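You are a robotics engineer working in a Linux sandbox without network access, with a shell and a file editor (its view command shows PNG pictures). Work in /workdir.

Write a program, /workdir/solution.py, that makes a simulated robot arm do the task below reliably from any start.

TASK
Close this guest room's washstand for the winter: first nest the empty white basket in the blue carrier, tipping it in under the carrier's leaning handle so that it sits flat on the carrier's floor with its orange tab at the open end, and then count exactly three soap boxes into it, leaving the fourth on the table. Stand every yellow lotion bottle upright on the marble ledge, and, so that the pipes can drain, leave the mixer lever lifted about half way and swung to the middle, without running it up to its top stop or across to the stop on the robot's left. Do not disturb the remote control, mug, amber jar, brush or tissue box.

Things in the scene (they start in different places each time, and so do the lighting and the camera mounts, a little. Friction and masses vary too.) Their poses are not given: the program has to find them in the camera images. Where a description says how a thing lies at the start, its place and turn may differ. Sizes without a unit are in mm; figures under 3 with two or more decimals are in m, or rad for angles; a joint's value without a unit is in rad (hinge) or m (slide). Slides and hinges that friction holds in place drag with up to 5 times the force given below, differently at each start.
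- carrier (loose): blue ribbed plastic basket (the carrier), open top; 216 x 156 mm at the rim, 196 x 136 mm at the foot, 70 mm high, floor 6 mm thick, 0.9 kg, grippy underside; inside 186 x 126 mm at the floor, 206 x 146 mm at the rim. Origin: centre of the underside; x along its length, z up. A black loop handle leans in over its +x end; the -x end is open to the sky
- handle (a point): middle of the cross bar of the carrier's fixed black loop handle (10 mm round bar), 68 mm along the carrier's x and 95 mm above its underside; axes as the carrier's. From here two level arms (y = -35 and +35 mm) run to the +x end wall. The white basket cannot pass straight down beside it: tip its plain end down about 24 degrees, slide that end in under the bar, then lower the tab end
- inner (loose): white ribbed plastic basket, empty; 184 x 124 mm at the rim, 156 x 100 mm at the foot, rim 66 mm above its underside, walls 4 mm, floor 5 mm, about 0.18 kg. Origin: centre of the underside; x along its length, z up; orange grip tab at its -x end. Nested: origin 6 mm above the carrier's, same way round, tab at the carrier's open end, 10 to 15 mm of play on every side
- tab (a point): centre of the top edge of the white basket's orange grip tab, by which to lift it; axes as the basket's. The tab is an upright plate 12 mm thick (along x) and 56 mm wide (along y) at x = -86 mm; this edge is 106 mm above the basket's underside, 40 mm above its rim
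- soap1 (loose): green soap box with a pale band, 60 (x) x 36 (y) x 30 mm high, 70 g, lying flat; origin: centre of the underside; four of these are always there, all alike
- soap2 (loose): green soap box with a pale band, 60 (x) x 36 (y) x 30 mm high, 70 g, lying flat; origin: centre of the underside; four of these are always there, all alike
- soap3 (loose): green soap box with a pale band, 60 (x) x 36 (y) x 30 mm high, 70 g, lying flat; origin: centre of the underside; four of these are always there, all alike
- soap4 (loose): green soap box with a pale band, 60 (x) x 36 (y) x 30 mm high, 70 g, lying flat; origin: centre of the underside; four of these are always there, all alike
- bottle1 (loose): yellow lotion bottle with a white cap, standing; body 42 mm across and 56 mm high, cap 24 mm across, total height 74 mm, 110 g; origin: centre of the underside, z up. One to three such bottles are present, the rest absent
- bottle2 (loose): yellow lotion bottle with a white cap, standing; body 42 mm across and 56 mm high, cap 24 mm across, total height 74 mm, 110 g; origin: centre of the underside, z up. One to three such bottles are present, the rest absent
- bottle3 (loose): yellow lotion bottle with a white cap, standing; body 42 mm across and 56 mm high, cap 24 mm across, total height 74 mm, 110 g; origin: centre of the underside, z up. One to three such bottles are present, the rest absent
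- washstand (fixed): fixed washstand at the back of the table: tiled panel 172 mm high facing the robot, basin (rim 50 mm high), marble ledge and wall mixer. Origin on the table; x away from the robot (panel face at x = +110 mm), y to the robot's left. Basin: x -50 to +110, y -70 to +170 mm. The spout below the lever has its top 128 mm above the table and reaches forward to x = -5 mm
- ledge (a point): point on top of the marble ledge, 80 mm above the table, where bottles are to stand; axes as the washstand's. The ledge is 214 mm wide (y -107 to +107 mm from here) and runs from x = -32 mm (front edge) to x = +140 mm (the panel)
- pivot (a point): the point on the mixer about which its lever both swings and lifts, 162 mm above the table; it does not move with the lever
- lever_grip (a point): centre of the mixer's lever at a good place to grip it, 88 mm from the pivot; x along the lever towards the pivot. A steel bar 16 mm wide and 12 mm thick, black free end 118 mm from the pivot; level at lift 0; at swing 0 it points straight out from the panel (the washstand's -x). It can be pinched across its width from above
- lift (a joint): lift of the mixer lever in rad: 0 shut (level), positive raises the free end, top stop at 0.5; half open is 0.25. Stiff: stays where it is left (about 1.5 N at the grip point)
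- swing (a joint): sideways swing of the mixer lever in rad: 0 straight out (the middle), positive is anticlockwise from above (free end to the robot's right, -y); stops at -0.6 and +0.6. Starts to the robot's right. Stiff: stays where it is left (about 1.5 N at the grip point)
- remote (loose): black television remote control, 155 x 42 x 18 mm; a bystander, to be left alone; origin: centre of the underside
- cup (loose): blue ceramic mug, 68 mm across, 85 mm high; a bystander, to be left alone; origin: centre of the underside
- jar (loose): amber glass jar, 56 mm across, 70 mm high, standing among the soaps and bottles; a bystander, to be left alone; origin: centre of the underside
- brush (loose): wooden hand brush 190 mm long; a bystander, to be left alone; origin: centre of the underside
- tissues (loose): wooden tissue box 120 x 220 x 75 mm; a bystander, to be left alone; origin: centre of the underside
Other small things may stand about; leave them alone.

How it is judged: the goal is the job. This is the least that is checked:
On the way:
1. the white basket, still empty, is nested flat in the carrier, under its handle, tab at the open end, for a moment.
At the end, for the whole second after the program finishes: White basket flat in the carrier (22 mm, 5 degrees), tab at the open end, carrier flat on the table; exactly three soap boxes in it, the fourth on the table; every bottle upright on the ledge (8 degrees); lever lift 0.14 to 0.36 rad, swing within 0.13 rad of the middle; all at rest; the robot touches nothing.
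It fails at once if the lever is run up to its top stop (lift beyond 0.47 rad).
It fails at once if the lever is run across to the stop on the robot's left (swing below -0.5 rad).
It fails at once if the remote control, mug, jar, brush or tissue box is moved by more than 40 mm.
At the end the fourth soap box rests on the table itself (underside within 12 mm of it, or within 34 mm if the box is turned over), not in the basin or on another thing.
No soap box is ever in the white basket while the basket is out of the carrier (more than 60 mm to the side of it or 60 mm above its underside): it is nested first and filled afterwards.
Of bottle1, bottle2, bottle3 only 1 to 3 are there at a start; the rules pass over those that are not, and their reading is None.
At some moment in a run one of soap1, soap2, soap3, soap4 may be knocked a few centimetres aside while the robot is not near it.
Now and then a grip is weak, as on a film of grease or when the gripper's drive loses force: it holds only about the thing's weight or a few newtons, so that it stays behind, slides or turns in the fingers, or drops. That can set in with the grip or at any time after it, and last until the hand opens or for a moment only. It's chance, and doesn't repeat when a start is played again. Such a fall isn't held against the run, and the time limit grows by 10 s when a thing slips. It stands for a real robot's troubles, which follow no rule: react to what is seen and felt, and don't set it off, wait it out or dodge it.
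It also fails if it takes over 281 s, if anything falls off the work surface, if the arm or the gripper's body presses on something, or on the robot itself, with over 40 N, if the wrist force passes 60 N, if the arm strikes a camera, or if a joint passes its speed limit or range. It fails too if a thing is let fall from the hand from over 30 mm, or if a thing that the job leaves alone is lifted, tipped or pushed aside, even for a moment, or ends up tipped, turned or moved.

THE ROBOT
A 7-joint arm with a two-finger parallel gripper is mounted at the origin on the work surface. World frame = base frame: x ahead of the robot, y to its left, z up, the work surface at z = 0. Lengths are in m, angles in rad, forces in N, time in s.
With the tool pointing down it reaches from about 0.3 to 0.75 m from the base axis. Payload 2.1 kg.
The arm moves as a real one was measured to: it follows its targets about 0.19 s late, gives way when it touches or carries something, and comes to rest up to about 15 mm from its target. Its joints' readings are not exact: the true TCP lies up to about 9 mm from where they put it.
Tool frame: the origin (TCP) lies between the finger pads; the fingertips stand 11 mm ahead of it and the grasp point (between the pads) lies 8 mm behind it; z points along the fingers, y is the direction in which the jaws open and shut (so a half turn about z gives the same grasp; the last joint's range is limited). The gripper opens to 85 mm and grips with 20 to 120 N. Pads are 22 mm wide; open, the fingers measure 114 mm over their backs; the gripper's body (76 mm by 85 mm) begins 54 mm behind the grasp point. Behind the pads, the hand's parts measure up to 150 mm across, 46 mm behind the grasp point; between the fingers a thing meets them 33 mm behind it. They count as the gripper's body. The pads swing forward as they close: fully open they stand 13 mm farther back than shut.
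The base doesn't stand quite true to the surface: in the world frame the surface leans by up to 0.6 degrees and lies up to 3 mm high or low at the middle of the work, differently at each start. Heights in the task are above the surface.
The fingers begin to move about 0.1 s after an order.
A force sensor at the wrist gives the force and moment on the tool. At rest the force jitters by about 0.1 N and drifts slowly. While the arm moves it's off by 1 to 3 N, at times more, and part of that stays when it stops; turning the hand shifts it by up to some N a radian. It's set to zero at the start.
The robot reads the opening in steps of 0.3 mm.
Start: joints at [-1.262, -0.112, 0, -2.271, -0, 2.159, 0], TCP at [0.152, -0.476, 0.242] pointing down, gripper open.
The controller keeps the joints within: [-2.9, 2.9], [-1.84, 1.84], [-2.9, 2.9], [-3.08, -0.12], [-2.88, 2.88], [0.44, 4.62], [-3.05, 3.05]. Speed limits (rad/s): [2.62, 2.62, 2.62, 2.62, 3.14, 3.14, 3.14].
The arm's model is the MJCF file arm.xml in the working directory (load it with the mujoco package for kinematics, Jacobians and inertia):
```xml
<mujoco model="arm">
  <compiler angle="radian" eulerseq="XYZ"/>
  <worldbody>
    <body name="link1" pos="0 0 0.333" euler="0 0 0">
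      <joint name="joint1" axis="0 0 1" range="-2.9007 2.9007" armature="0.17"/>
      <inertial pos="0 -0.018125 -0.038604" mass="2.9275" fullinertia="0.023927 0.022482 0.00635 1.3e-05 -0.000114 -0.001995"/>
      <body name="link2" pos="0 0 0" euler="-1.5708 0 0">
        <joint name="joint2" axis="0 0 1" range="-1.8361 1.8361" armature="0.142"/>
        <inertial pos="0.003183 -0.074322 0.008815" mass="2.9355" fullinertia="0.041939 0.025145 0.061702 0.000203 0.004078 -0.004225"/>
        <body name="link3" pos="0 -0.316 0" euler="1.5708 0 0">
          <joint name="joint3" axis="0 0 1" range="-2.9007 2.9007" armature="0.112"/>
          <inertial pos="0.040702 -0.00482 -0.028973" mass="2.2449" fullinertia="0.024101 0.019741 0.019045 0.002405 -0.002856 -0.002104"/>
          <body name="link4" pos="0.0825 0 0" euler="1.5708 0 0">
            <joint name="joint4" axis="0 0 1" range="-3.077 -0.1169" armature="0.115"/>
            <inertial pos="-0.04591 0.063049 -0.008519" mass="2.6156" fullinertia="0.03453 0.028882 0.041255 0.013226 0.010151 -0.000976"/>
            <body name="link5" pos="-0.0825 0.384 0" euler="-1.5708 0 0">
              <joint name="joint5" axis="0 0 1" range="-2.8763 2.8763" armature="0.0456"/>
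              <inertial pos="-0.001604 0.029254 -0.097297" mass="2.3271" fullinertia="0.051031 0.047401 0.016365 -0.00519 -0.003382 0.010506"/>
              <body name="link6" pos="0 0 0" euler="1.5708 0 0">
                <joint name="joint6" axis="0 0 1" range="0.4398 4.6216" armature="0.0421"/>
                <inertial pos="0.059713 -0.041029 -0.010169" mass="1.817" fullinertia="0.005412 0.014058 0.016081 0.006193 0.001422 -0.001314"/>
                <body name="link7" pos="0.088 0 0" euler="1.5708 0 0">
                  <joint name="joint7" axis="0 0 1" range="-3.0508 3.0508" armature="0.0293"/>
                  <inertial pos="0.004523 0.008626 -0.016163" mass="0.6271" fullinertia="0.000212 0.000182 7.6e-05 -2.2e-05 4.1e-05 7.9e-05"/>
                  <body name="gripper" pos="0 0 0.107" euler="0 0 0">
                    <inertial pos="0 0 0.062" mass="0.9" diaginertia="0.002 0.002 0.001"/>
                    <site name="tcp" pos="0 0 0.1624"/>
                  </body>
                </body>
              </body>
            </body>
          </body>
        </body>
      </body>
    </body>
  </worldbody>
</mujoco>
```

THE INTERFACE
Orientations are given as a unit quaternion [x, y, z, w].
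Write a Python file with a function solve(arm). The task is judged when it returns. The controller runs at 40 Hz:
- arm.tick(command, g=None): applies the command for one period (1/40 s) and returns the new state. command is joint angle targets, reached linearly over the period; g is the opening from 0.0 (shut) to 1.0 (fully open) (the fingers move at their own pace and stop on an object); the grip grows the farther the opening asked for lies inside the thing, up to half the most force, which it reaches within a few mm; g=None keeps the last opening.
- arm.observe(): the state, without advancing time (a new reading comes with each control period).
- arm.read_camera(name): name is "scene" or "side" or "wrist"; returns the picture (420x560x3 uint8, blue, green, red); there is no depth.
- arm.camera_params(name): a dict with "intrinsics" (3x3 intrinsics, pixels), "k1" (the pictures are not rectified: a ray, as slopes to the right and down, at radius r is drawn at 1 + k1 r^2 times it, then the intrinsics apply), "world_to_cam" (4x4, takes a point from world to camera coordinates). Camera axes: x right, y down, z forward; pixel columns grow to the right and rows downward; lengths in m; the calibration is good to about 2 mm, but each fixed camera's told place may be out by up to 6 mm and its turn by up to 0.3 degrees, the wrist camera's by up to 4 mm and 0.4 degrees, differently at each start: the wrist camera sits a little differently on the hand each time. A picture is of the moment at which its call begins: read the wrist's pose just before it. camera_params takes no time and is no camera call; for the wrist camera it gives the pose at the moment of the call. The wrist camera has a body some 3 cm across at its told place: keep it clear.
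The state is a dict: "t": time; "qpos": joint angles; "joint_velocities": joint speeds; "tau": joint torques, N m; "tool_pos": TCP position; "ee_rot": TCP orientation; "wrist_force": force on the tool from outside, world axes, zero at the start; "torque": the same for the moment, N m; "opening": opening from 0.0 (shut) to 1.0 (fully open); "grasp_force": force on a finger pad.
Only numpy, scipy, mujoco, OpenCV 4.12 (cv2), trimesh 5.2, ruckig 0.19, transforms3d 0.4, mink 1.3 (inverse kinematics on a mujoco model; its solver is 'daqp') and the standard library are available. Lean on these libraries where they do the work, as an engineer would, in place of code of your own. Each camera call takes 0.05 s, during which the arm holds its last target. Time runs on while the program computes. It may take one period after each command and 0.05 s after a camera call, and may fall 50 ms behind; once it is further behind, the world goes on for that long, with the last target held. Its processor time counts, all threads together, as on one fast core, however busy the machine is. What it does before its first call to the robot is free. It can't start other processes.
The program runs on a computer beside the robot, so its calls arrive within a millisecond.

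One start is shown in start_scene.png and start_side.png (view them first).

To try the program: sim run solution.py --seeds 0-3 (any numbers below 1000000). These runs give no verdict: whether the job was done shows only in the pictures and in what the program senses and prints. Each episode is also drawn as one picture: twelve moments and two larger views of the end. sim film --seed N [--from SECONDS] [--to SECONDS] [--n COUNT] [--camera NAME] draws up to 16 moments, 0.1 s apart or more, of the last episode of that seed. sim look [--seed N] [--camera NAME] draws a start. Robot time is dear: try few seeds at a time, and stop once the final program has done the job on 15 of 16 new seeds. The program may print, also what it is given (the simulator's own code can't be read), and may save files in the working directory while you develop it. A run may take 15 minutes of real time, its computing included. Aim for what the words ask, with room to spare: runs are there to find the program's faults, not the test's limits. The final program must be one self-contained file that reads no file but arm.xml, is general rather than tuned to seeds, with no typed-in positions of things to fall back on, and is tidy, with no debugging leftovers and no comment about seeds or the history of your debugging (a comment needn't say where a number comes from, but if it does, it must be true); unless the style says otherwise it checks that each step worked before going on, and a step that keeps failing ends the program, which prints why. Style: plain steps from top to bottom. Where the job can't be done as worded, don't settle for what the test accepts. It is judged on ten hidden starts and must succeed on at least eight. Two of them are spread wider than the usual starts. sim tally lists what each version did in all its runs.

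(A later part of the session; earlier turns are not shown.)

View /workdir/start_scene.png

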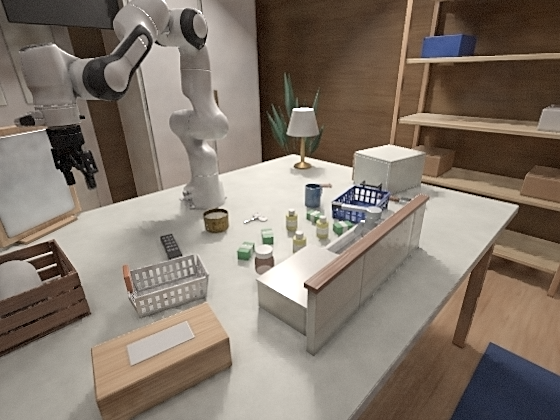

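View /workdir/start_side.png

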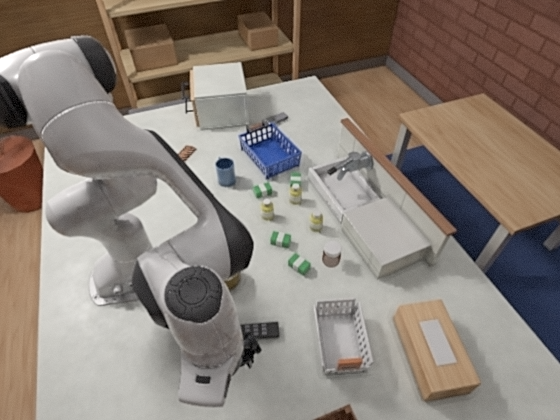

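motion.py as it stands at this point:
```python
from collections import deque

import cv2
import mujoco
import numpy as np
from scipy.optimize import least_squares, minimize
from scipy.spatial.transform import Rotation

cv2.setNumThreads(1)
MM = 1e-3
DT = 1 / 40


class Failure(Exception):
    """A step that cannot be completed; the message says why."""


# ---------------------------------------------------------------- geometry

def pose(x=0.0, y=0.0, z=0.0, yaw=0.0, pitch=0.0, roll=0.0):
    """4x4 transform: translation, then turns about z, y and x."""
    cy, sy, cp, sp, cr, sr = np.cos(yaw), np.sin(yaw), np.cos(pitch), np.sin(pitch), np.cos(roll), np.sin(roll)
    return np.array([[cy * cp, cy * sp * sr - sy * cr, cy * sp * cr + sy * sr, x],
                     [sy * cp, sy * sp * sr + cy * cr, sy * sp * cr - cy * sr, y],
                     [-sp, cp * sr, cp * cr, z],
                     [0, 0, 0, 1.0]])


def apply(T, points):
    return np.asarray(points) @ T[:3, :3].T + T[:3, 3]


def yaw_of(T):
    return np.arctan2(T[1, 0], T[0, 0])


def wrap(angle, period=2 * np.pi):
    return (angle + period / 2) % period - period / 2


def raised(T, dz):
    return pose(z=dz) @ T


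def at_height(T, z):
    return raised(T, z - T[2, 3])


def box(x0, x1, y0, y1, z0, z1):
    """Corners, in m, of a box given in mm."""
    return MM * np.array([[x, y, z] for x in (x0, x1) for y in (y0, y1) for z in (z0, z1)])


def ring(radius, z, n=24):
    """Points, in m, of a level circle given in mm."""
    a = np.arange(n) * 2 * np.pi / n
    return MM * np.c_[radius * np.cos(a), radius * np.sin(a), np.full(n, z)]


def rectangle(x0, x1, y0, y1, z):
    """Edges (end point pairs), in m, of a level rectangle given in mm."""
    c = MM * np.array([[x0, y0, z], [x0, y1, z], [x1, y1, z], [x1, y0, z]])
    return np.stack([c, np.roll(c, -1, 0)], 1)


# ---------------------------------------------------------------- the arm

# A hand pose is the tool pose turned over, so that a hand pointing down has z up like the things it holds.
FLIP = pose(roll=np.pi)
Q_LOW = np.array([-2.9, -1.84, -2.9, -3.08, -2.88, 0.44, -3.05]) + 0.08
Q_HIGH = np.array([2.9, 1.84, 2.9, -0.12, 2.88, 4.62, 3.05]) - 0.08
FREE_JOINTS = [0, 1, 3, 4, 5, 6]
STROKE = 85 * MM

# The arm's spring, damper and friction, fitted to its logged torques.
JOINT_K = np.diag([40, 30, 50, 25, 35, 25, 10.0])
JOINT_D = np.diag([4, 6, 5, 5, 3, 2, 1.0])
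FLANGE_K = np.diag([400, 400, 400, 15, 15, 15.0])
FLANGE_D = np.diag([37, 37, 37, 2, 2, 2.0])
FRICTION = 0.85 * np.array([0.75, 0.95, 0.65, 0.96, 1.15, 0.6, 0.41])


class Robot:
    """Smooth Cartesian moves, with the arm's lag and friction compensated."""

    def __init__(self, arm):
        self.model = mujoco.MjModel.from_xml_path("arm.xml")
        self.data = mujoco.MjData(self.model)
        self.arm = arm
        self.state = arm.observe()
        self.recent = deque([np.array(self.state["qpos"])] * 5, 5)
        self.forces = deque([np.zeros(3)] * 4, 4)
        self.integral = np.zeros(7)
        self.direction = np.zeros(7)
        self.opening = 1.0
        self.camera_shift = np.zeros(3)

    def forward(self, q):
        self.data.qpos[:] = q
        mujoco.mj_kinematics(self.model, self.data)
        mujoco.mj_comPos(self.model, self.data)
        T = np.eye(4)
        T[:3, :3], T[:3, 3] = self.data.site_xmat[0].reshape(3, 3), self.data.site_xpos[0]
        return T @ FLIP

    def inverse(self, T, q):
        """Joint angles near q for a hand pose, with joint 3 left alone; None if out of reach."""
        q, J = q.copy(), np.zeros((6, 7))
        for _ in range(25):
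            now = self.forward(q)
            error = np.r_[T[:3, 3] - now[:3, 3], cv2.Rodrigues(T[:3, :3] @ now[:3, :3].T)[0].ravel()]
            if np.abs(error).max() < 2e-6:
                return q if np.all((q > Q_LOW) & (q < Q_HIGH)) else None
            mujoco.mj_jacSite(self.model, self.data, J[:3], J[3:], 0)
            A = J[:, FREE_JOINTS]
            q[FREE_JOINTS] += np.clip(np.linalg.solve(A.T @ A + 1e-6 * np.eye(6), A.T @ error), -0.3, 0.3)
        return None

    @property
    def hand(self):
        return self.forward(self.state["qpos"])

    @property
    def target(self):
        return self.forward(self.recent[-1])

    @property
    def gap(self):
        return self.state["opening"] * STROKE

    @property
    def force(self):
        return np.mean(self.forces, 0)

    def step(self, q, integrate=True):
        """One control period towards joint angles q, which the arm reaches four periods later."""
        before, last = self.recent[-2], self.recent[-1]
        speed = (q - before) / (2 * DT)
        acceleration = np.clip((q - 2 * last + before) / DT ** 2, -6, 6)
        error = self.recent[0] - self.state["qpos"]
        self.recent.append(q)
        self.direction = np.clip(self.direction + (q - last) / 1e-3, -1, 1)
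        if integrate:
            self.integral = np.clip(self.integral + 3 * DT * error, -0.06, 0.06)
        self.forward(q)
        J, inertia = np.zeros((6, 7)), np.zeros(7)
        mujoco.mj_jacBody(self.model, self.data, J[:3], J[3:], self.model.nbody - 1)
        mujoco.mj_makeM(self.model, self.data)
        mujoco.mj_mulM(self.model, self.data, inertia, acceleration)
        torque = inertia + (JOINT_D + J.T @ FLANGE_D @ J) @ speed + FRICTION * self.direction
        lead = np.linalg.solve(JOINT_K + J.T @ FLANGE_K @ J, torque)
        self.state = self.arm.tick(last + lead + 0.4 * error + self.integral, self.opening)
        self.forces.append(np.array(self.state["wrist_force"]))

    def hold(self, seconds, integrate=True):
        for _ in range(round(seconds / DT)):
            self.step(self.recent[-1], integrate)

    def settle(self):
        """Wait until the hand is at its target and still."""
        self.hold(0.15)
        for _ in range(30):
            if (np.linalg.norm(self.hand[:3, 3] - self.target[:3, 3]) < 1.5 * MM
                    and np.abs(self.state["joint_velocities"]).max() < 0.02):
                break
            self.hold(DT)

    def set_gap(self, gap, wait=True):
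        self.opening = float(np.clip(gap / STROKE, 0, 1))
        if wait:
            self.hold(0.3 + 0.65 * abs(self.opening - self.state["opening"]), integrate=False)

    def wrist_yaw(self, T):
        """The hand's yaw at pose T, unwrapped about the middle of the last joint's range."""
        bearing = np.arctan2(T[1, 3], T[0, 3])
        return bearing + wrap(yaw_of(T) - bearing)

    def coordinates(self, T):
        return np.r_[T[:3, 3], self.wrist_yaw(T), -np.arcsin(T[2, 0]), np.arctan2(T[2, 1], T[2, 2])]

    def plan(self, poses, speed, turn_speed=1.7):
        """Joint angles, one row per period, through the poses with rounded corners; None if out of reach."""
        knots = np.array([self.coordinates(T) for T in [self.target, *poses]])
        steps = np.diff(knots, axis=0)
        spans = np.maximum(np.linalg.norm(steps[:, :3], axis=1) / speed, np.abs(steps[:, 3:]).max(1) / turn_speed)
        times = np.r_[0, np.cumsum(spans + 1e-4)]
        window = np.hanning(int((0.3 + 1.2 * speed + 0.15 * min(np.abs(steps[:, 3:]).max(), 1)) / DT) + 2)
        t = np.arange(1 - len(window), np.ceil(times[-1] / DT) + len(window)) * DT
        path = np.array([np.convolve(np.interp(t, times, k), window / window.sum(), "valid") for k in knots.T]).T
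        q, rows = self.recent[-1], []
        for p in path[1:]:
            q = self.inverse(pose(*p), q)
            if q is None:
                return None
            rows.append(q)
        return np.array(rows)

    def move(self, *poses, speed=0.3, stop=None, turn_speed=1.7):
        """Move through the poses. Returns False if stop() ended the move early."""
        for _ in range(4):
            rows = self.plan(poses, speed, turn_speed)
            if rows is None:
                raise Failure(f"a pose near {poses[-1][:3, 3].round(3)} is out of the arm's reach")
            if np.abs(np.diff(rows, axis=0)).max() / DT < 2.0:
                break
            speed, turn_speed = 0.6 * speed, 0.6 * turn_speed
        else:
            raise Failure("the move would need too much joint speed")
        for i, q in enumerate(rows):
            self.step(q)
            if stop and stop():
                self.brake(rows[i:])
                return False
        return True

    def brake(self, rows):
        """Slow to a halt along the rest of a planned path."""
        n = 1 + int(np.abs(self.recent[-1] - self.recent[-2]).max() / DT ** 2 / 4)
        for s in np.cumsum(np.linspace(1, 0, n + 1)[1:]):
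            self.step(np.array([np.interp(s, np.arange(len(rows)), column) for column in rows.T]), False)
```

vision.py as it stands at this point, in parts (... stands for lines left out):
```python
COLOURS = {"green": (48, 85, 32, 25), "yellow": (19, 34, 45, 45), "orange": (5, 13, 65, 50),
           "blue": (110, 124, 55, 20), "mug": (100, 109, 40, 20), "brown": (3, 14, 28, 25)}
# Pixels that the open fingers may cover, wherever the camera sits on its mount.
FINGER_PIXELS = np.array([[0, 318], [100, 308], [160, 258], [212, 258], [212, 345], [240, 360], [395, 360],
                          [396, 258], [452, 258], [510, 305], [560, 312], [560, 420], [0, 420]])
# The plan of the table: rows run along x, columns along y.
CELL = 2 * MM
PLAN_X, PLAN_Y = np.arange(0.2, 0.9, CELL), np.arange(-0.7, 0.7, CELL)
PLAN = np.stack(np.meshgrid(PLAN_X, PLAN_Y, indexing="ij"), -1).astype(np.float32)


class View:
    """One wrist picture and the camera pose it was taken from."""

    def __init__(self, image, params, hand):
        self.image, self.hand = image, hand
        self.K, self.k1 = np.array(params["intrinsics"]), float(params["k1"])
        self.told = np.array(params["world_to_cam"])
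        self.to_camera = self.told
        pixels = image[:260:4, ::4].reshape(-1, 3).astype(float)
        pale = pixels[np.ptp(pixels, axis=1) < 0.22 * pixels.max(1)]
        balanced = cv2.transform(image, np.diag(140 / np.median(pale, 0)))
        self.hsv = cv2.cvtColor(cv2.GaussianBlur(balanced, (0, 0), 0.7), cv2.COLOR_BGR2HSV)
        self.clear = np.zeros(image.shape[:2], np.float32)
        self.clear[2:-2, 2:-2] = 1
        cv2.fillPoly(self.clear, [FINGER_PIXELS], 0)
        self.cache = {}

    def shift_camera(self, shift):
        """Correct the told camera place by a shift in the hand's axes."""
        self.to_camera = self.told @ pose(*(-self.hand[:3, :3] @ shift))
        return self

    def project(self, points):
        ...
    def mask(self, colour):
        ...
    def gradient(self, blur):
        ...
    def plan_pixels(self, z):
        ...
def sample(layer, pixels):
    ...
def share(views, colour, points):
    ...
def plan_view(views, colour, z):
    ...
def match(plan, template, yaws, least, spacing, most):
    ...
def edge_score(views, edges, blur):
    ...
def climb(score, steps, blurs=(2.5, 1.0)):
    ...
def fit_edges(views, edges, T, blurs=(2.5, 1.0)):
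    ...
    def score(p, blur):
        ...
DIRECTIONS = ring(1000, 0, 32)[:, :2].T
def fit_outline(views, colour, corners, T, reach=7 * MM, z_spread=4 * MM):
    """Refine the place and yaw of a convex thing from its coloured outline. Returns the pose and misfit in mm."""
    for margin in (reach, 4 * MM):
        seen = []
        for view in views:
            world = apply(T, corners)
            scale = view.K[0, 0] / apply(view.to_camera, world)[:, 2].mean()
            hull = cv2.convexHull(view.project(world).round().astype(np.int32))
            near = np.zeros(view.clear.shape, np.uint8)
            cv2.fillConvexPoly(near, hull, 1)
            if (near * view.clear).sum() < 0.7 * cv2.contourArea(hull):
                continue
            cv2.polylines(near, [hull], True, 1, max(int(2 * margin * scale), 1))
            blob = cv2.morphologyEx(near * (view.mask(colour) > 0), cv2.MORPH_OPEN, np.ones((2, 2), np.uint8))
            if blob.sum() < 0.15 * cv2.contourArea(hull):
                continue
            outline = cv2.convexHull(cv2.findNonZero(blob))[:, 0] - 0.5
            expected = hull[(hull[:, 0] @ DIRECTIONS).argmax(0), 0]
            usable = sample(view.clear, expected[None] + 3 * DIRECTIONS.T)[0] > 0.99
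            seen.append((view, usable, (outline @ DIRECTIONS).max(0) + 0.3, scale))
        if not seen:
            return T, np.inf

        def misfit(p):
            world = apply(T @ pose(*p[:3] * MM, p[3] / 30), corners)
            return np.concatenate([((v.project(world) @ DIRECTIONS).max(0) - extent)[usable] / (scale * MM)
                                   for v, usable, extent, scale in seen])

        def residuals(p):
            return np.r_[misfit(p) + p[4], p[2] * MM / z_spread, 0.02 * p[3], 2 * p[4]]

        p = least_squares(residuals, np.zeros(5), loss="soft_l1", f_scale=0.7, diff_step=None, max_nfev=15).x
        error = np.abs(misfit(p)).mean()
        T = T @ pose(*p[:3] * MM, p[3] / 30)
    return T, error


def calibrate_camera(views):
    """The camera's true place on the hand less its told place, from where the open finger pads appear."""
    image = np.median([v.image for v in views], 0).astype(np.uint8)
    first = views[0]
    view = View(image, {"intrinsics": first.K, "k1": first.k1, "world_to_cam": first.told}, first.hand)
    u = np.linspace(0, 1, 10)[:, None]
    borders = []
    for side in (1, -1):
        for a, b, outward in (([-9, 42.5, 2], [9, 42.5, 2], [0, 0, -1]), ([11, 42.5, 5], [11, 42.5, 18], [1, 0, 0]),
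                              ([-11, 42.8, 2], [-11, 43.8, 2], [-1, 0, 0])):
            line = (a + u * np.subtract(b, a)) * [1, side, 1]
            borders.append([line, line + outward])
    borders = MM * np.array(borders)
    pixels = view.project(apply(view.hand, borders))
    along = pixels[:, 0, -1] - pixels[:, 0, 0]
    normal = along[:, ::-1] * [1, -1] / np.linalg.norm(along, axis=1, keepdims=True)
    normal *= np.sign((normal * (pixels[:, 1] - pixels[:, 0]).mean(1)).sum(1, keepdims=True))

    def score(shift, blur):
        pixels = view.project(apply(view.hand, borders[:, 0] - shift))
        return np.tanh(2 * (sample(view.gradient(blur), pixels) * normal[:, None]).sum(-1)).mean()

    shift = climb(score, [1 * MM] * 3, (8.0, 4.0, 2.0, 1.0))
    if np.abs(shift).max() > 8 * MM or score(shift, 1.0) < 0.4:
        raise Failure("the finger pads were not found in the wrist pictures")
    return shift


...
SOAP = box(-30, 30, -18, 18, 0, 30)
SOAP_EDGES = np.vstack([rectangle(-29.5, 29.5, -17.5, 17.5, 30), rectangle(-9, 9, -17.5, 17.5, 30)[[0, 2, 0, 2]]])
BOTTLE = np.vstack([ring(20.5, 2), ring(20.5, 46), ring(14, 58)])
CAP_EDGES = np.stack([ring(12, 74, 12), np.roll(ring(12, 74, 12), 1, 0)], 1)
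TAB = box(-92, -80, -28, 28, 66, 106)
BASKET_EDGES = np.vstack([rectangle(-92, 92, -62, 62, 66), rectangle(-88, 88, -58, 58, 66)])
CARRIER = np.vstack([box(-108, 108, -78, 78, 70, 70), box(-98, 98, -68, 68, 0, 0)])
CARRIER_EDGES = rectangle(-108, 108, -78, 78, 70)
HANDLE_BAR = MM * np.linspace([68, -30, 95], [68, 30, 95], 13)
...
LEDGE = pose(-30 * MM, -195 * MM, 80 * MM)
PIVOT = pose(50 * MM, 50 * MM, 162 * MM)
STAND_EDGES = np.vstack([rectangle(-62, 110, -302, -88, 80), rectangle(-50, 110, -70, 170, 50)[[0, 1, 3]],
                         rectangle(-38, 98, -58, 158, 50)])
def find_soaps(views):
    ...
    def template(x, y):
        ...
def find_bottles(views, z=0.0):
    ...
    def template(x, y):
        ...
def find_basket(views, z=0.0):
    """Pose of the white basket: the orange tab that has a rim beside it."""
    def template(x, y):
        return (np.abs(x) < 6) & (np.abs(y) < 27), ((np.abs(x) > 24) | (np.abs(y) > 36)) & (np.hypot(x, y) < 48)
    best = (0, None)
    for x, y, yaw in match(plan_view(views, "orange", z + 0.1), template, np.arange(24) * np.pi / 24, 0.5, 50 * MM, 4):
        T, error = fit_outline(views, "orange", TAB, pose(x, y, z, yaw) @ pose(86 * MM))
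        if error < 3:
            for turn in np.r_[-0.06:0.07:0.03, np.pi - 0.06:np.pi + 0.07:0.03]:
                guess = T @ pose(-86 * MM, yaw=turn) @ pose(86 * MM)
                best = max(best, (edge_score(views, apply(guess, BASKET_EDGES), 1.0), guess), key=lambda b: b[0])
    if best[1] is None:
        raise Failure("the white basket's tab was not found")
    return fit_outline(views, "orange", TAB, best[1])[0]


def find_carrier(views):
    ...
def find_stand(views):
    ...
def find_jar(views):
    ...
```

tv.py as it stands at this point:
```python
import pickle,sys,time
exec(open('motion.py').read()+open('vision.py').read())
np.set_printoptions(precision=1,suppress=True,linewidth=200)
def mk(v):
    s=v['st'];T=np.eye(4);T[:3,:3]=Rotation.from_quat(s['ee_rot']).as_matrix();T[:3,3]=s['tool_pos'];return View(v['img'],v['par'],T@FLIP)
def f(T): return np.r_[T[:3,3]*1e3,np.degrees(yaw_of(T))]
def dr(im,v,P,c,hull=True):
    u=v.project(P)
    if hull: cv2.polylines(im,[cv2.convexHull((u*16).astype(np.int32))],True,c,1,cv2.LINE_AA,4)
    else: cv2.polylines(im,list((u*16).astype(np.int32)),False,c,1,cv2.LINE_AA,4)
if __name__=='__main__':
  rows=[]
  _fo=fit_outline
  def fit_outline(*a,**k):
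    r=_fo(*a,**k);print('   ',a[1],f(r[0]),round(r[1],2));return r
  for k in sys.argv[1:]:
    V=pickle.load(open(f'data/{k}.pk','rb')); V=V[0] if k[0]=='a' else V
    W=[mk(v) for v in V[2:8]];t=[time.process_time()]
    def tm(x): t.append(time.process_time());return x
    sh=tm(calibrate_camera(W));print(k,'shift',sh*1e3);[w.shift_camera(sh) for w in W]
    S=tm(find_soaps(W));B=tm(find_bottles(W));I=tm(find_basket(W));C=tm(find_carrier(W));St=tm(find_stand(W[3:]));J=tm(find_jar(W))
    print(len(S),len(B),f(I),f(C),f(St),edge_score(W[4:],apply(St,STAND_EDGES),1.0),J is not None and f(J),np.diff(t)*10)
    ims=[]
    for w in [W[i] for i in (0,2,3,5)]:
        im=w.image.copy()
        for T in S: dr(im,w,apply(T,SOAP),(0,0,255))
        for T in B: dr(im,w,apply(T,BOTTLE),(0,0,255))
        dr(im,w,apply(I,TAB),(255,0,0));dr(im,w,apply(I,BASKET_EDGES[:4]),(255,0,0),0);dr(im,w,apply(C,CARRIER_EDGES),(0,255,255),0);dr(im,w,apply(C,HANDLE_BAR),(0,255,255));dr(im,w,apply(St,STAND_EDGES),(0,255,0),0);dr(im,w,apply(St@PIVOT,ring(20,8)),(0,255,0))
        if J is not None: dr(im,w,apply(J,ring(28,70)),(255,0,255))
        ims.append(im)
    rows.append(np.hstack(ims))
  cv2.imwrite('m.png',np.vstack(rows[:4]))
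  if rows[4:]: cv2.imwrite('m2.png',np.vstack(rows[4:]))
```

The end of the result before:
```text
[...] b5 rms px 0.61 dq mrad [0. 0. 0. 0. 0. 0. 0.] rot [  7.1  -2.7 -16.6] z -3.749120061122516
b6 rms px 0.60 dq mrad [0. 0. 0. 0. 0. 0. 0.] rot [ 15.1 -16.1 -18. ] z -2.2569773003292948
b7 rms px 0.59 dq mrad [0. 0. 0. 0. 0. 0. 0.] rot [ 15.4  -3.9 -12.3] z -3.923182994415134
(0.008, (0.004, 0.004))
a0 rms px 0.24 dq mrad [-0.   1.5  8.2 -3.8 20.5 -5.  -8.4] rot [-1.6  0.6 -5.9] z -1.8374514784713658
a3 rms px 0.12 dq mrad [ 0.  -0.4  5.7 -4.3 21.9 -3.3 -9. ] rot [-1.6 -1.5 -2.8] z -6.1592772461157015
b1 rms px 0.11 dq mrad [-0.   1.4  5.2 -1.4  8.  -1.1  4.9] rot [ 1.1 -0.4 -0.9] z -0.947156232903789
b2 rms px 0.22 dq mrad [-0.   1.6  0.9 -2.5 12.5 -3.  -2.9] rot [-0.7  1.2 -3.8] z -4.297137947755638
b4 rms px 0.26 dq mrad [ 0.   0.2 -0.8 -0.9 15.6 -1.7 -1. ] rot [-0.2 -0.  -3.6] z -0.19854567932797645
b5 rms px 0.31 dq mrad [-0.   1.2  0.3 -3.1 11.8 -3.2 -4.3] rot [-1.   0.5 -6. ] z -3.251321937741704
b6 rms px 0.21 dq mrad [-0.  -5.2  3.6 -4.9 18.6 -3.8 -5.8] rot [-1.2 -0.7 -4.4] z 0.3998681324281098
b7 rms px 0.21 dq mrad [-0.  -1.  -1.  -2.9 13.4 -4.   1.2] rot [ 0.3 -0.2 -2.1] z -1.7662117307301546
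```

```bash
cd /workdir; cat > tv6.py <<'E'
from tv import *
class A:
    def observe(s): return dict(qpos=np.zeros(7))
R=Robot(A());ALL=pickle.load(open('data/obs.pk','rb'))
def rs(k,dq,p):
    obs,P,H,K,k1=ALL[k];o=[]
    C=[c@pose(yaw=p[0]*.004,pitch=p[1]*.004,roll=p[2]*.004)@np.linalg.inv(R.forward(q+dq)) for q,c in H]
    for j,i,u in obs:
        xy=P[j]+p[6+2*j:8+2*j]*MM
        c=apply(C[i],[*xy,.03+p[3]*.002+p[4]*.005*(xy[0]-.5)+p[5]*.005*xy[1]]);x=c[:2]/c[2];o+=list((x*(1+k1*x@x)*K[0,0]+K[:2,2]-u)/.25)
    return np.r_[o,p[:6]]
for s in (0,.003):
  def res(p): return np.concatenate([p[:7]]+[np.r_[rs(k,p[:7]*.015+s*p[21+21*i:28+21*i],p[7+21*i:21+21*i]),p[21+21*i:28+21*i]] for i,k in enumerate(ALL)])
  r=least_squares(res,np.zeros(7+21*8),loss='soft_l1',max_nfev=30);p=r.x
  print(s,r.cost,p[:7]*15,np.sqrt(np.diag(np.linalg.pinv(r.jac.T@r.jac)))[:7]*15)
  for i,k in enumerate(ALL): print(k,'%.2f'%(.25*np.std(rs(k,p[:7]*.015+s*p[21+21*i:28+21*i],p[7+21*i:21+21*i])[:-6])),p[7+21*i:13+21*i]*[4,4,4,2,5,5],s*1e3*p[21+21*i:28+21*i])
q=ALL['a0'][2][6][0];print((R.forward(q+p[:7]*.015)-R.forward(q))*1e3)
E
python tv6.py
```

```text
0 60.8570034306009 [ -0.5  -2.2   7.9  -2.9  23.2  -5.3 -13.4] [15.   1.5  1.1  1.5  1.1  1.6  2.2]
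a0 0.25 [ 0.1  0.7 -6.1 -0.3  2.   7.2] [ 0.  0. -0. -0. -0. -0. -0.]
a3 0.14 [-0.2 -0.7 -3.1 -4.7  3.6 -1.1] [ 0.  0. -0. -0. -0. -0. -0.]
b1 0.11 [-0.1 -0.7 -1.9 -1.1  1.2  2.1] [ 0.  0. -0.  0.  0.  0.  0.]
b2 0.22 [-3.2  4.6  3.4 -2.7  1.8  2. ] [ 0.  0. -0.  0. -0.  0.  0.]
b4 0.30 [ 2.6  0.4 -2.4  0.5 -6.5 -3. ] [-0. -0. -0. -0.  0.  0.  0.]
b5 0.31 [-5.1  0.8  1.7 -2.1 -9.   7.3] [-0. -0. -0.  0.  0.  0. -0.]
b6 0.18 [ 0.8 -2.5 -0.9  0.  -8.8  5.2] [-0. -0.  0.  0. -0.  0. -0.]
b7 0.20 [ 2.6 -1.   1.7 -1.2 -2.1  5.1] [0. 0. 0. 0. 0. 0. 0.]
0.003 52.415374549832464 [ -0.2  -4.8   7.4  -4.1  22.8  -4.9 -13.3] [15.   2.7  1.8  2.3  1.8  2.2  2.5]
a0 0.20 [-1.1  1.2 -5.4  0.2 -0.3  8.3] [ 0.   1.1  0.8 -1.1  1.5 -1.1 -0.6]
a3 0.11 [-0.4 -1.3 -2.7 -4.9  2.6 -0.8] [ 0.   1.1 -1.9 -0.9  1.2  1.1 -0.2]
b1 0.06 [ 0.3 -0.7 -1.5 -0.8  1.1  2.1] [-0.  -0.5  1.9  1.  -0.3  0.3  0.1]
b2 0.21 [-0.5  5.9  1.5 -1.9  2.5  0.9] [-0.   0.1  0.   0.1 -1.9 -0.8 -0.3]
b4 0.26 [ 1.4  0.8 -1.3  1.1 -4.1 -4.8] [-0.  -0.1  0.2  1.4  0.3  1.4  0.8]
b5 0.30 [-1.9  1.1  0.1 -1.3 -8.1  6.6] [-0.  -0.2 -0.5  0.1 -1.9 -0.6 -1. ]
b6 0.17 [-0.2 -1.1 -0.7  0.7 -7.7  4.8] [ 0.  -1.   0.1 -0.4  1.2  0.2 -0.1]
b7 0.19 [ 1.8 -0.3  1.1 -0.3 -2.1  4.9] [-0.  -0.7 -0.4 -0.2  0.3 -0.6  1. ]
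[[ -0.2  -4.4   4.1  -2.5]
 [  4.9  -0.4 -15.5   6.2]
 [ -3.7  15.6  -0.4   0.1]
 [  0.    0.    0.    0. ]]
/workdir/tv6.py:15: RuntimeWarning: invalid value encountered in sqrt
  print(s,r.cost,p[:7]*15,np.sqrt(np.diag(np.linalg.pinv(r.jac.T@r.jac)))[:7]*15)
```

```bash
cd /workdir; python - <<'E'
s=open('motion.py').read()
s=s.replace('''STROKE = 85 * MM
''','''STROKE = 85 * MM
# True joint angles less their readings, calibrated by matching wrist pictures from many arm poses.
JOINT_OFFSETS = np.array([0, -2.5, 7.8, -3.2, 23.0, -5.2, -13.4]) * 1e-3
''')
s=s.replace('deque([np.array(self.state["qpos"])] * 5, 5)','deque([self.joints] * 5, 5)')
s=s.replace('''    @property
    def hand(self):
        return self.forward(self.state["qpos"])''','''    @property
    def joints(self):
        return self.state["qpos"] + JOINT_OFFSETS

    @property
    def hand(self):
        return self.forward(self.joints)''')
s=s.replace('self.recent[0] - self.state["qpos"]','self.recent[0] - self.joints').replace("+ self.integral, self.opening","+ self.integral - JOINT_OFFSETS, self.opening")
open('motion.py','w').write(s)
s=open('vision.py').read()
s=s.replace('''    def __init__(self, image, params, hand):
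        self.image, self.hand = image, hand
        self.K, self.k1 = np.array(params["intrinsics"]), float(params["k1"])
        self.told = np.array(params["world_to_cam"])
        self.to_camera = self.told
''','''    def __init__(self, image, K, k1, mount, hand):
        self.image, self.K, self.k1, self.mount, self.hand = image, K, k1, mount, hand
        self.shift_camera(np.zeros(3))
''')
s=s.replace("self.to_camera = self.told @ pose(*(-self.hand[:3, :3] @ shift))","self.to_camera = np.linalg.inv(self.hand @ pose(*shift) @ self.mount)")
s=s.replace('''{"intrinsics": first.K, "k1": first.k1, "world_to_cam": first.told}, first.hand''','first.K, first.k1, first.mount, first.hand')
open('vision.py','w').write(s)
s=open('tv.py').read()
s=s.replace("def mk(v):","class A:\n    def observe(s): return dict(qpos=np.zeros(7))\nRR=Robot(A())\ndef mk(v):")
s=s.replace("return View(v['img'],v['par'],T@FLIP)","p=v['par'];return View(v['img'],p['intrinsics'],p['k1'],np.linalg.inv(p['world_to_cam']@T@FLIP),RR.forward(s['qpos']+JOINT_OFFSETS))")
open('tv.py','w').write(s)
E
python tv.py b1 b2 b4 b5 b6 b7 a0 a3
```

```text
b1 shift [-1.8  2.8 -3.4]
    green [481.1 146.5  -0.4  -1.1] 2.27
    green [ 412.7 -101.9    0.4  173.1] 2.12
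    green [486.3  50.3   0.2 173.4] 2.39
    green [541.4 223.6   0.7  75.5] 2.35
    yellow [545.2 -23.5   6.5   2.1] 2.17
    yellow [ 521.8 -129.5    1.3    7.4] 1.57
    orange [515.3 596.4  -1.   84.7] 4.09
    orange [ 373.6 -350.3   -3.9   86. ] 2.04
    orange [ 350.8 -471.6    4.4   89.1] 4.57
    orange [903.2  94.6   6.1   0.7] 3.95
    orange [ 373.3 -350.5   -6.4   86. ] 1.88
    blue [468.  381.    0.3 -74.6] 2.58
4 2 [ 373.3 -350.5   -6.4   86. ] [468.  381.    0.3 105.4] [651.  -63.8  -4.    0.5] 0.333442216377216 [662. 220.   0.   0.] [0.7 1.7 1.  3.6 0.6 6.6 2.6]
b2 shift [-3.  -0.4 -2.9]
    green [537.4  39.3  -2.   10.6] 1.68
    green [549.6 -45.3  -1.   16.5] 1.59
    green [ 406.3 -236.2   -2.8   96.3] 1.56
    green [421.6  79.1  -2.6  22.9] 1.47
    yellow [458.9 193.5  10.4  -7.6] 1.85
    yellow [ 516.1 -214.1    1.1   -1.8] 1.98
    orange [ 464.  -412.2  -11.9   74.6] 1.3
    orange [719.5 104.   74.2 177.6] inf
    orange [940.1 185.8  18.6  -0.3] inf
    orange [ 464.7 -603.9   28.1    2.5] 1.1
    orange [ 464.5 -413.5  -16.9   74.6] 0.99
    blue [538.8 333.3  -2.9  75.8] 1.53
4 2 [ 464.5 -413.5  -16.9   74.6] [538.8 333.3  -2.9  75.8] [674.7  18.   -2.6  -3.8] 0.348591087424062 [ 340. -654.    0.    0.] [0.6 1.6 0.8 4.  0.7 6.3 2.6]
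b4 shift [0.5 0.1 0.2]
    green [ 566.8 -167.1    2.4  118.6] 1.52
    green [379.9 191.3   3.1 146. ] 1.67
    green [523.1  57.5   2.1 152.7] 1.67
    green [571.4 129.3   1.7  56.1] 1.78
    yellow [424.2 -89.2   5.   -3.7] 1.27
    yellow [427.2  37.2   4.    7.3] 1.36
    yellow [ 357.7 -223.7   10.1   -2.2] 1.19
    orange [500.5 592.7   1.   94.9] 4.2
    orange [924.8 237.2  36.6   6.9] inf
    orange [939.2 106.8  30.3   0.5] inf
    orange [901.6 -24.5  69.1   3.4] inf
Traceback (most recent call last):
  File "/workdir/tv.py", line 24, in <module>
    S=tm(find_soaps(W));B=tm(find_bottles(W));I=tm(find_basket(W));C=tm(find_carrier(W));St=tm(find_stand(W[3:]));J=tm(find_jar(W))
                                                   ~~~~~~~~~~~^^^
  File "<string>", line 489, in find_basket
Failure: the white basket's tab was not found
```

```bash
cd /workdir; python - <<'E'
s=open('vision.py').read()
s=s.replace('''            blob = cv2.morphologyEx(near * (view.mask(colour) > 0), cv2.MORPH_OPEN, np.ones((2, 2), np.uint8))
            if blob.sum() < 0.15 * cv2.contourArea(hull):
                continue
            outline = cv2.convexHull(cv2.findNonZero(blob))[:, 0] - 0.5
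''','''            blobs = cv2.findContours(near * (view.mask(colour) > 0), cv2.RETR_EXTERNAL, cv2.CHAIN_APPROX_SIMPLE)[0]
            blobs = [b for b in blobs if cv2.contourArea(b) > 0.04 * cv2.contourArea(hull)]
            if not blobs:
                continue
            outline = np.vstack(blobs)[:, 0]
''')
s=s.replace("(outline @ DIRECTIONS).max(0) + 0.3","(outline @ DIRECTIONS).max(0) + 0.5")
s=s.replace("0.02 * p[3], 2 * p[4]]","0.02 * p[3], p[4]]").replace("error = np.abs(misfit(p)).mean()","error = np.abs(misfit(p) + np.clip(p[4], -1.5, 1.5)).mean()").replace(", diff_step=None","")
s=s.replace('''match(plan_view(views, "orange", z + 0.1), template, np.arange(24) * np.pi / 24, 0.5, 50 * MM, 4)''','''match(plan_view(views, "orange", z + 0.1) * IN_REACH, template, np.arange(24) * np.pi / 24, 0.4, 50 * MM, 6)''')
s=s.replace('''np.float32)


class View''','''np.float32)
IN_REACH = np.abs(np.linalg.norm(PLAN, axis=2) - 0.54) < 0.26


class View''')
open('vision.py','w').write(s)
E
python tv.py b1 b2 b4 b5 b6 b7 a0 a3
```

View /workdir/m.png

```text
b1 shift [-1.8  2.8 -3.4]
    green [480.5 145.8  -0.6  -1.1] 0.84
    green [ 412.1 -102.5    0.3  173.3] 0.87
    green [485.7  49.5  -0.2 173.1] 0.9
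    green [540.8 222.9   0.3  75.5] 0.92
    yellow [545.7 -24.   17.2   0.9] 2.4
    yellow [ 521.4 -130.1    1.3    4.2] 1.5
    orange [515.1 594.5   1.5  84.8] 3.18
    orange [ 373.5 -350.6   -2.2   85.9] 0.65
    orange [ 348.5 -473.5    1.2   89.8] 3.14
    orange [ 460.1 -612.4    0.6    3.5] 0.56
    orange [894.6  -4.    3.2   8.5] 2.42
    orange [882.5 -58.2  24.9   1.7] 2.34
    orange [ 373.3 -350.7   -3.8   85.9] 0.6
    blue [467.4 380.4   0.5 -74.6] 1.61
4 2 [ 373.3 -350.7   -3.8   85.9] [467.4 380.4   0.5 105.4] [651.  -63.8  -4.    0.5] 0.333442216377216 [662. 220.   0.   0.] [1.  2.3 1.5 6.  0.8 8.2 2.7]
b2 shift [-3.  -0.4 -2.9]
    green [536.8  38.6  -2.1  10.6] 0.81
    green [549.1 -45.9  -1.3  16.6] 0.71
    green [ 405.7 -236.8   -3.    96.3] 0.64
    green [421.   78.5  -2.7  22.7] 0.71
    yellow [458.  191.6  18.2  14.8] 1.89
    yellow [ 515.5 -214.7    0.6   -1.8] 1.9
    orange [ 462.9 -411.4   -6.3   74.6] 0.4
    orange [ 462.  -619.5    1.9    2.7] 1.23
    orange [ 348.7 -469.7    1.2   89.6] 3.23
    orange [514.9 585.5  -0.9  87.9] 8.1
    orange [ 463.4 -412.4  -10.4   74.6] 0.39
    blue [538.1 332.6  -2.4  75.6] 1.48
4 2 [ 463.4 -412.4  -10.4   74.6] [538.1 332.6  -2.4  75.6] [674.7  18.   -2.6  -3.8] 0.348591087424062 [ 340. -654.    0.    0.] [0.6 1.4 0.8 2.6 0.5 6.5 2.6]
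b4 shift [0.5 0.1 0.2]
    green [ 566.2 -167.8    2.1  118.6] 0.65
    green [379.4 190.7   3.1 146. ] 0.79
    green [522.5  56.9   1.9 152.7] 0.7
    green [570.8 128.7   1.4  56. ] 0.73
    yellow [423.8 -90.6   7.8  -6.5] 2.44
    yellow [426.7  37.5   6.9   7. ] 2.46
    yellow [ 357.5 -222.9   18.7    1.5] 1.85
    orange [499.4 589.8   3.3  93.7] 3.87
    orange [ 495.  -315.5   -0.    77.6] 0.82
    orange [ 351.3 -496.8    1.7   87.7] 2.33
    orange [ 455.7 -630.4    0.2   -2.4] 1.34
    orange [ 495.  -315.5   -0.    77.6] 0.82
    blue [537.3 321.5  -2.3  75.7] 1.41
4 3 [ 495.  -315.5   -0.    77.6] [537.3 321.5  -2.3  75.7] [686.8  39.2  -1.4  -0.1] 0.3082183842777956 [516. -74.   0.   0.] [0.6 1.6 0.9 3.3 0.5 6.6 2.6]
b5 shift [ 2.6 -0.9 -1.5]
    green [403.5 150.4  -1.3 125.2] 0.6
    green [ 499.4 -141.7   -3.2   79.3] 0.91
    green [ 417.  -204.8   -3.8  107.8] 0.74
    green [528.7 127.   -1.2 162.4] 1.02
    yellow [454.3 -46.7  15.8  -7.7] 1.68
    yellow [513.   48.9   1.3  -6.7] 1.72
    orange [ 460.5 -430.4   -5.3   74. ] 0.44
    orange [525.2 548.4  32.3  78.6] 2.89
    orange [ 350.4 -467.1    3.3   88.7] 3.37
    orange [ 463.3 -557.6   51.3    6.5] 1.89
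    orange [ 457.  -628.2   -0.7    2. ] 0.4
    orange [ 460.8 -431.5   -9.1   74. ] 0.43
    blue [521.1 292.6  -0.8  82.6] 1.05
4 2 [ 460.8 -431.5   -9.1   74. ] [521.1 292.6  -0.8  82.6] [681.8  -9.5  -4.5  -2.7] 0.32981334839857607 [ 342. -642.    0.    0.] [0.6 1.5 0.9 2.8 0.5 6.4 2.6]
b6 shift [-0.1 -1.2 -6.1]
    green [422.8 124.2   1.5 102.4] 0.63
    green [445.4  32.5   1.9 137.8] 0.59
    green [ 501.1 -110.2    0.6  163.4] 0.66
    green [537.7  35.6   1.2  14.5] 0.66
    green [496.6  26.5   2.   10. ] 2.08
    green [427.2  76.3  10.6  92.7] 1.91
    yellow [428.4 -66.1  17.5   3. ] 1.62
    yellow [555.8 143.    2.7   1.9] 1.55
    orange [ 529.  -269.2   -1.6   83.3] 0.79
    orange [ 463.5 -614.8    5.3    0.9] 1.2
    orange [ 352.8 -472.     2.    89.4] 3.39
    orange [501.5 596.8   1.7 117.7] inf
    orange [ 529.  -269.2   -1.6   83.3] 0.79
    blue [595.  328.4  -4.4  86.1] 1.94
6 2 [ 529.  -269.2   -1.6   83.3] [595.  328.4  -4.4  86.1] [680.5 -63.3  -1.7   3.3] 0.3034270573808948 [530. -40.   0.   0.] [0.6 1.7 0.8 2.7 0.4 6.5 2.6]
b7 shift [-0.   1.1 -4.4]
    green [361.3 233.1   4.2   0.1] 1.2
    green [418.  136.    0.9  40.3] 0.71
    green [507.8 -23.6  -0.1 141.9] 0.73
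    green [542.  237.    3.1  55. ] 0.72
    yellow [420.4 -56.5  15.5 -10. ] 1.66
    yellow [550.9 121.    4.    5.8] 1.75
    orange [ 348.6 -469.4    2.4   89.8] 3.24
    orange [ 411.9 -314.2   -8.   102.1] 0.48
    orange [ 463.2 -566.3   35.3    7. ] 1.57
    orange [ 411.9 -314.2   -8.   102.1] 0.48
    blue [439.3 417.2  -7.8  80.9] 0.82
4 2 [ 411.9 -314.2   -8.   102.1] [439.3 417.2  -7.8  80.9] [658.1  15.6  -0.2  -2.1] 0.3809016701826241 [384.  16.   0.   0.] [0.6 1.4 0.8 2.6 0.4 6.3 2.6]
a0 shift [-2.1 -1.2 -4.3]
    green [523.7 179.3   0.2   9.9] 0.74
    green [435.9 -46.7  -0.4  -2.1] 0.56
    green [ 402.8 -130.9    0.6   15.1] 0.5
    green [549.7 -38.7   1.4 155.7] 0.95
    yellow [500.   44.1   4.3  -5.8] 1.47
    orange [ 471.7 -285.1   -4.6   96.9] 0.5
    orange [ 649.5 -303.2    4.2   72. ] inf
    orange [ 296.  -442.2    8.    85.3] 1.33
    orange [ 346.3 -444.9    9.9   87.9] 2.16
    orange [ 606.  -534.8    7.4  -24.1] 1.9
    orange [ 612.5 -571.4    1.2   -1.9] 2.91
    orange [ 472.8 -285.6   -7.3   96.8] 0.47
    blue [516.4 387.7  -5.8  73.6] 0.62
4 1 [ 472.8 -285.6   -7.3   96.8] [516.4 387.7  -5.8  73.6] [681.4  31.5   0.3  -4.6] 0.3299902006887261 [ 532. -126.    0.    0.] [0.6 1.4 0.6 3.8 0.5 6.4 2.6]
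a3 shift [ 0.3 -0.  -5. ]
    green [401.  151.8  -4.9 166.6] 0.77
    green [526.4  41.1  -3.1  10. ] 0.66
    green [ 429.5 -143.1   -5.   106.4] 0.6
    green [540.2 -27.9  -2.7   6.1] 0.84
    yellow [ 538.4 -142.1   -0.6   -4. ] 0.64
    yellow [417.   67.8   0.3   6.9] 1.14
    yellow [425.9 -28.7  -4.4  -6.3] 0.86
    yellow [ 248.8 -130.3   -3.   -17.4] 3.42
    orange [ 468.1 -433.4   -4.2   77. ] 0.55
    orange [201.7 510.6   3.8 131. ] 2.04
    orange [ 305.1 -426.3   25.4   83.6] 1.04
    orange [ 344.8 -440.5   11.8   86.3] 1.98
    orange [ 469.1 -435.6   -7.7   77. ] 0.54
    blue [470.1 387.7 -12.3 -87.2] 0.65
4 3 [ 469.1 -435.6   -7.7   77. ] [470.1 387.7 -12.3  92.8] [660.9  -0.3  -3.1   0. ] 0.399616000363845 [534. 126.   0.   0.] [0.8 1.9 1.5 4.2 0.6 9.1 2.6]
```

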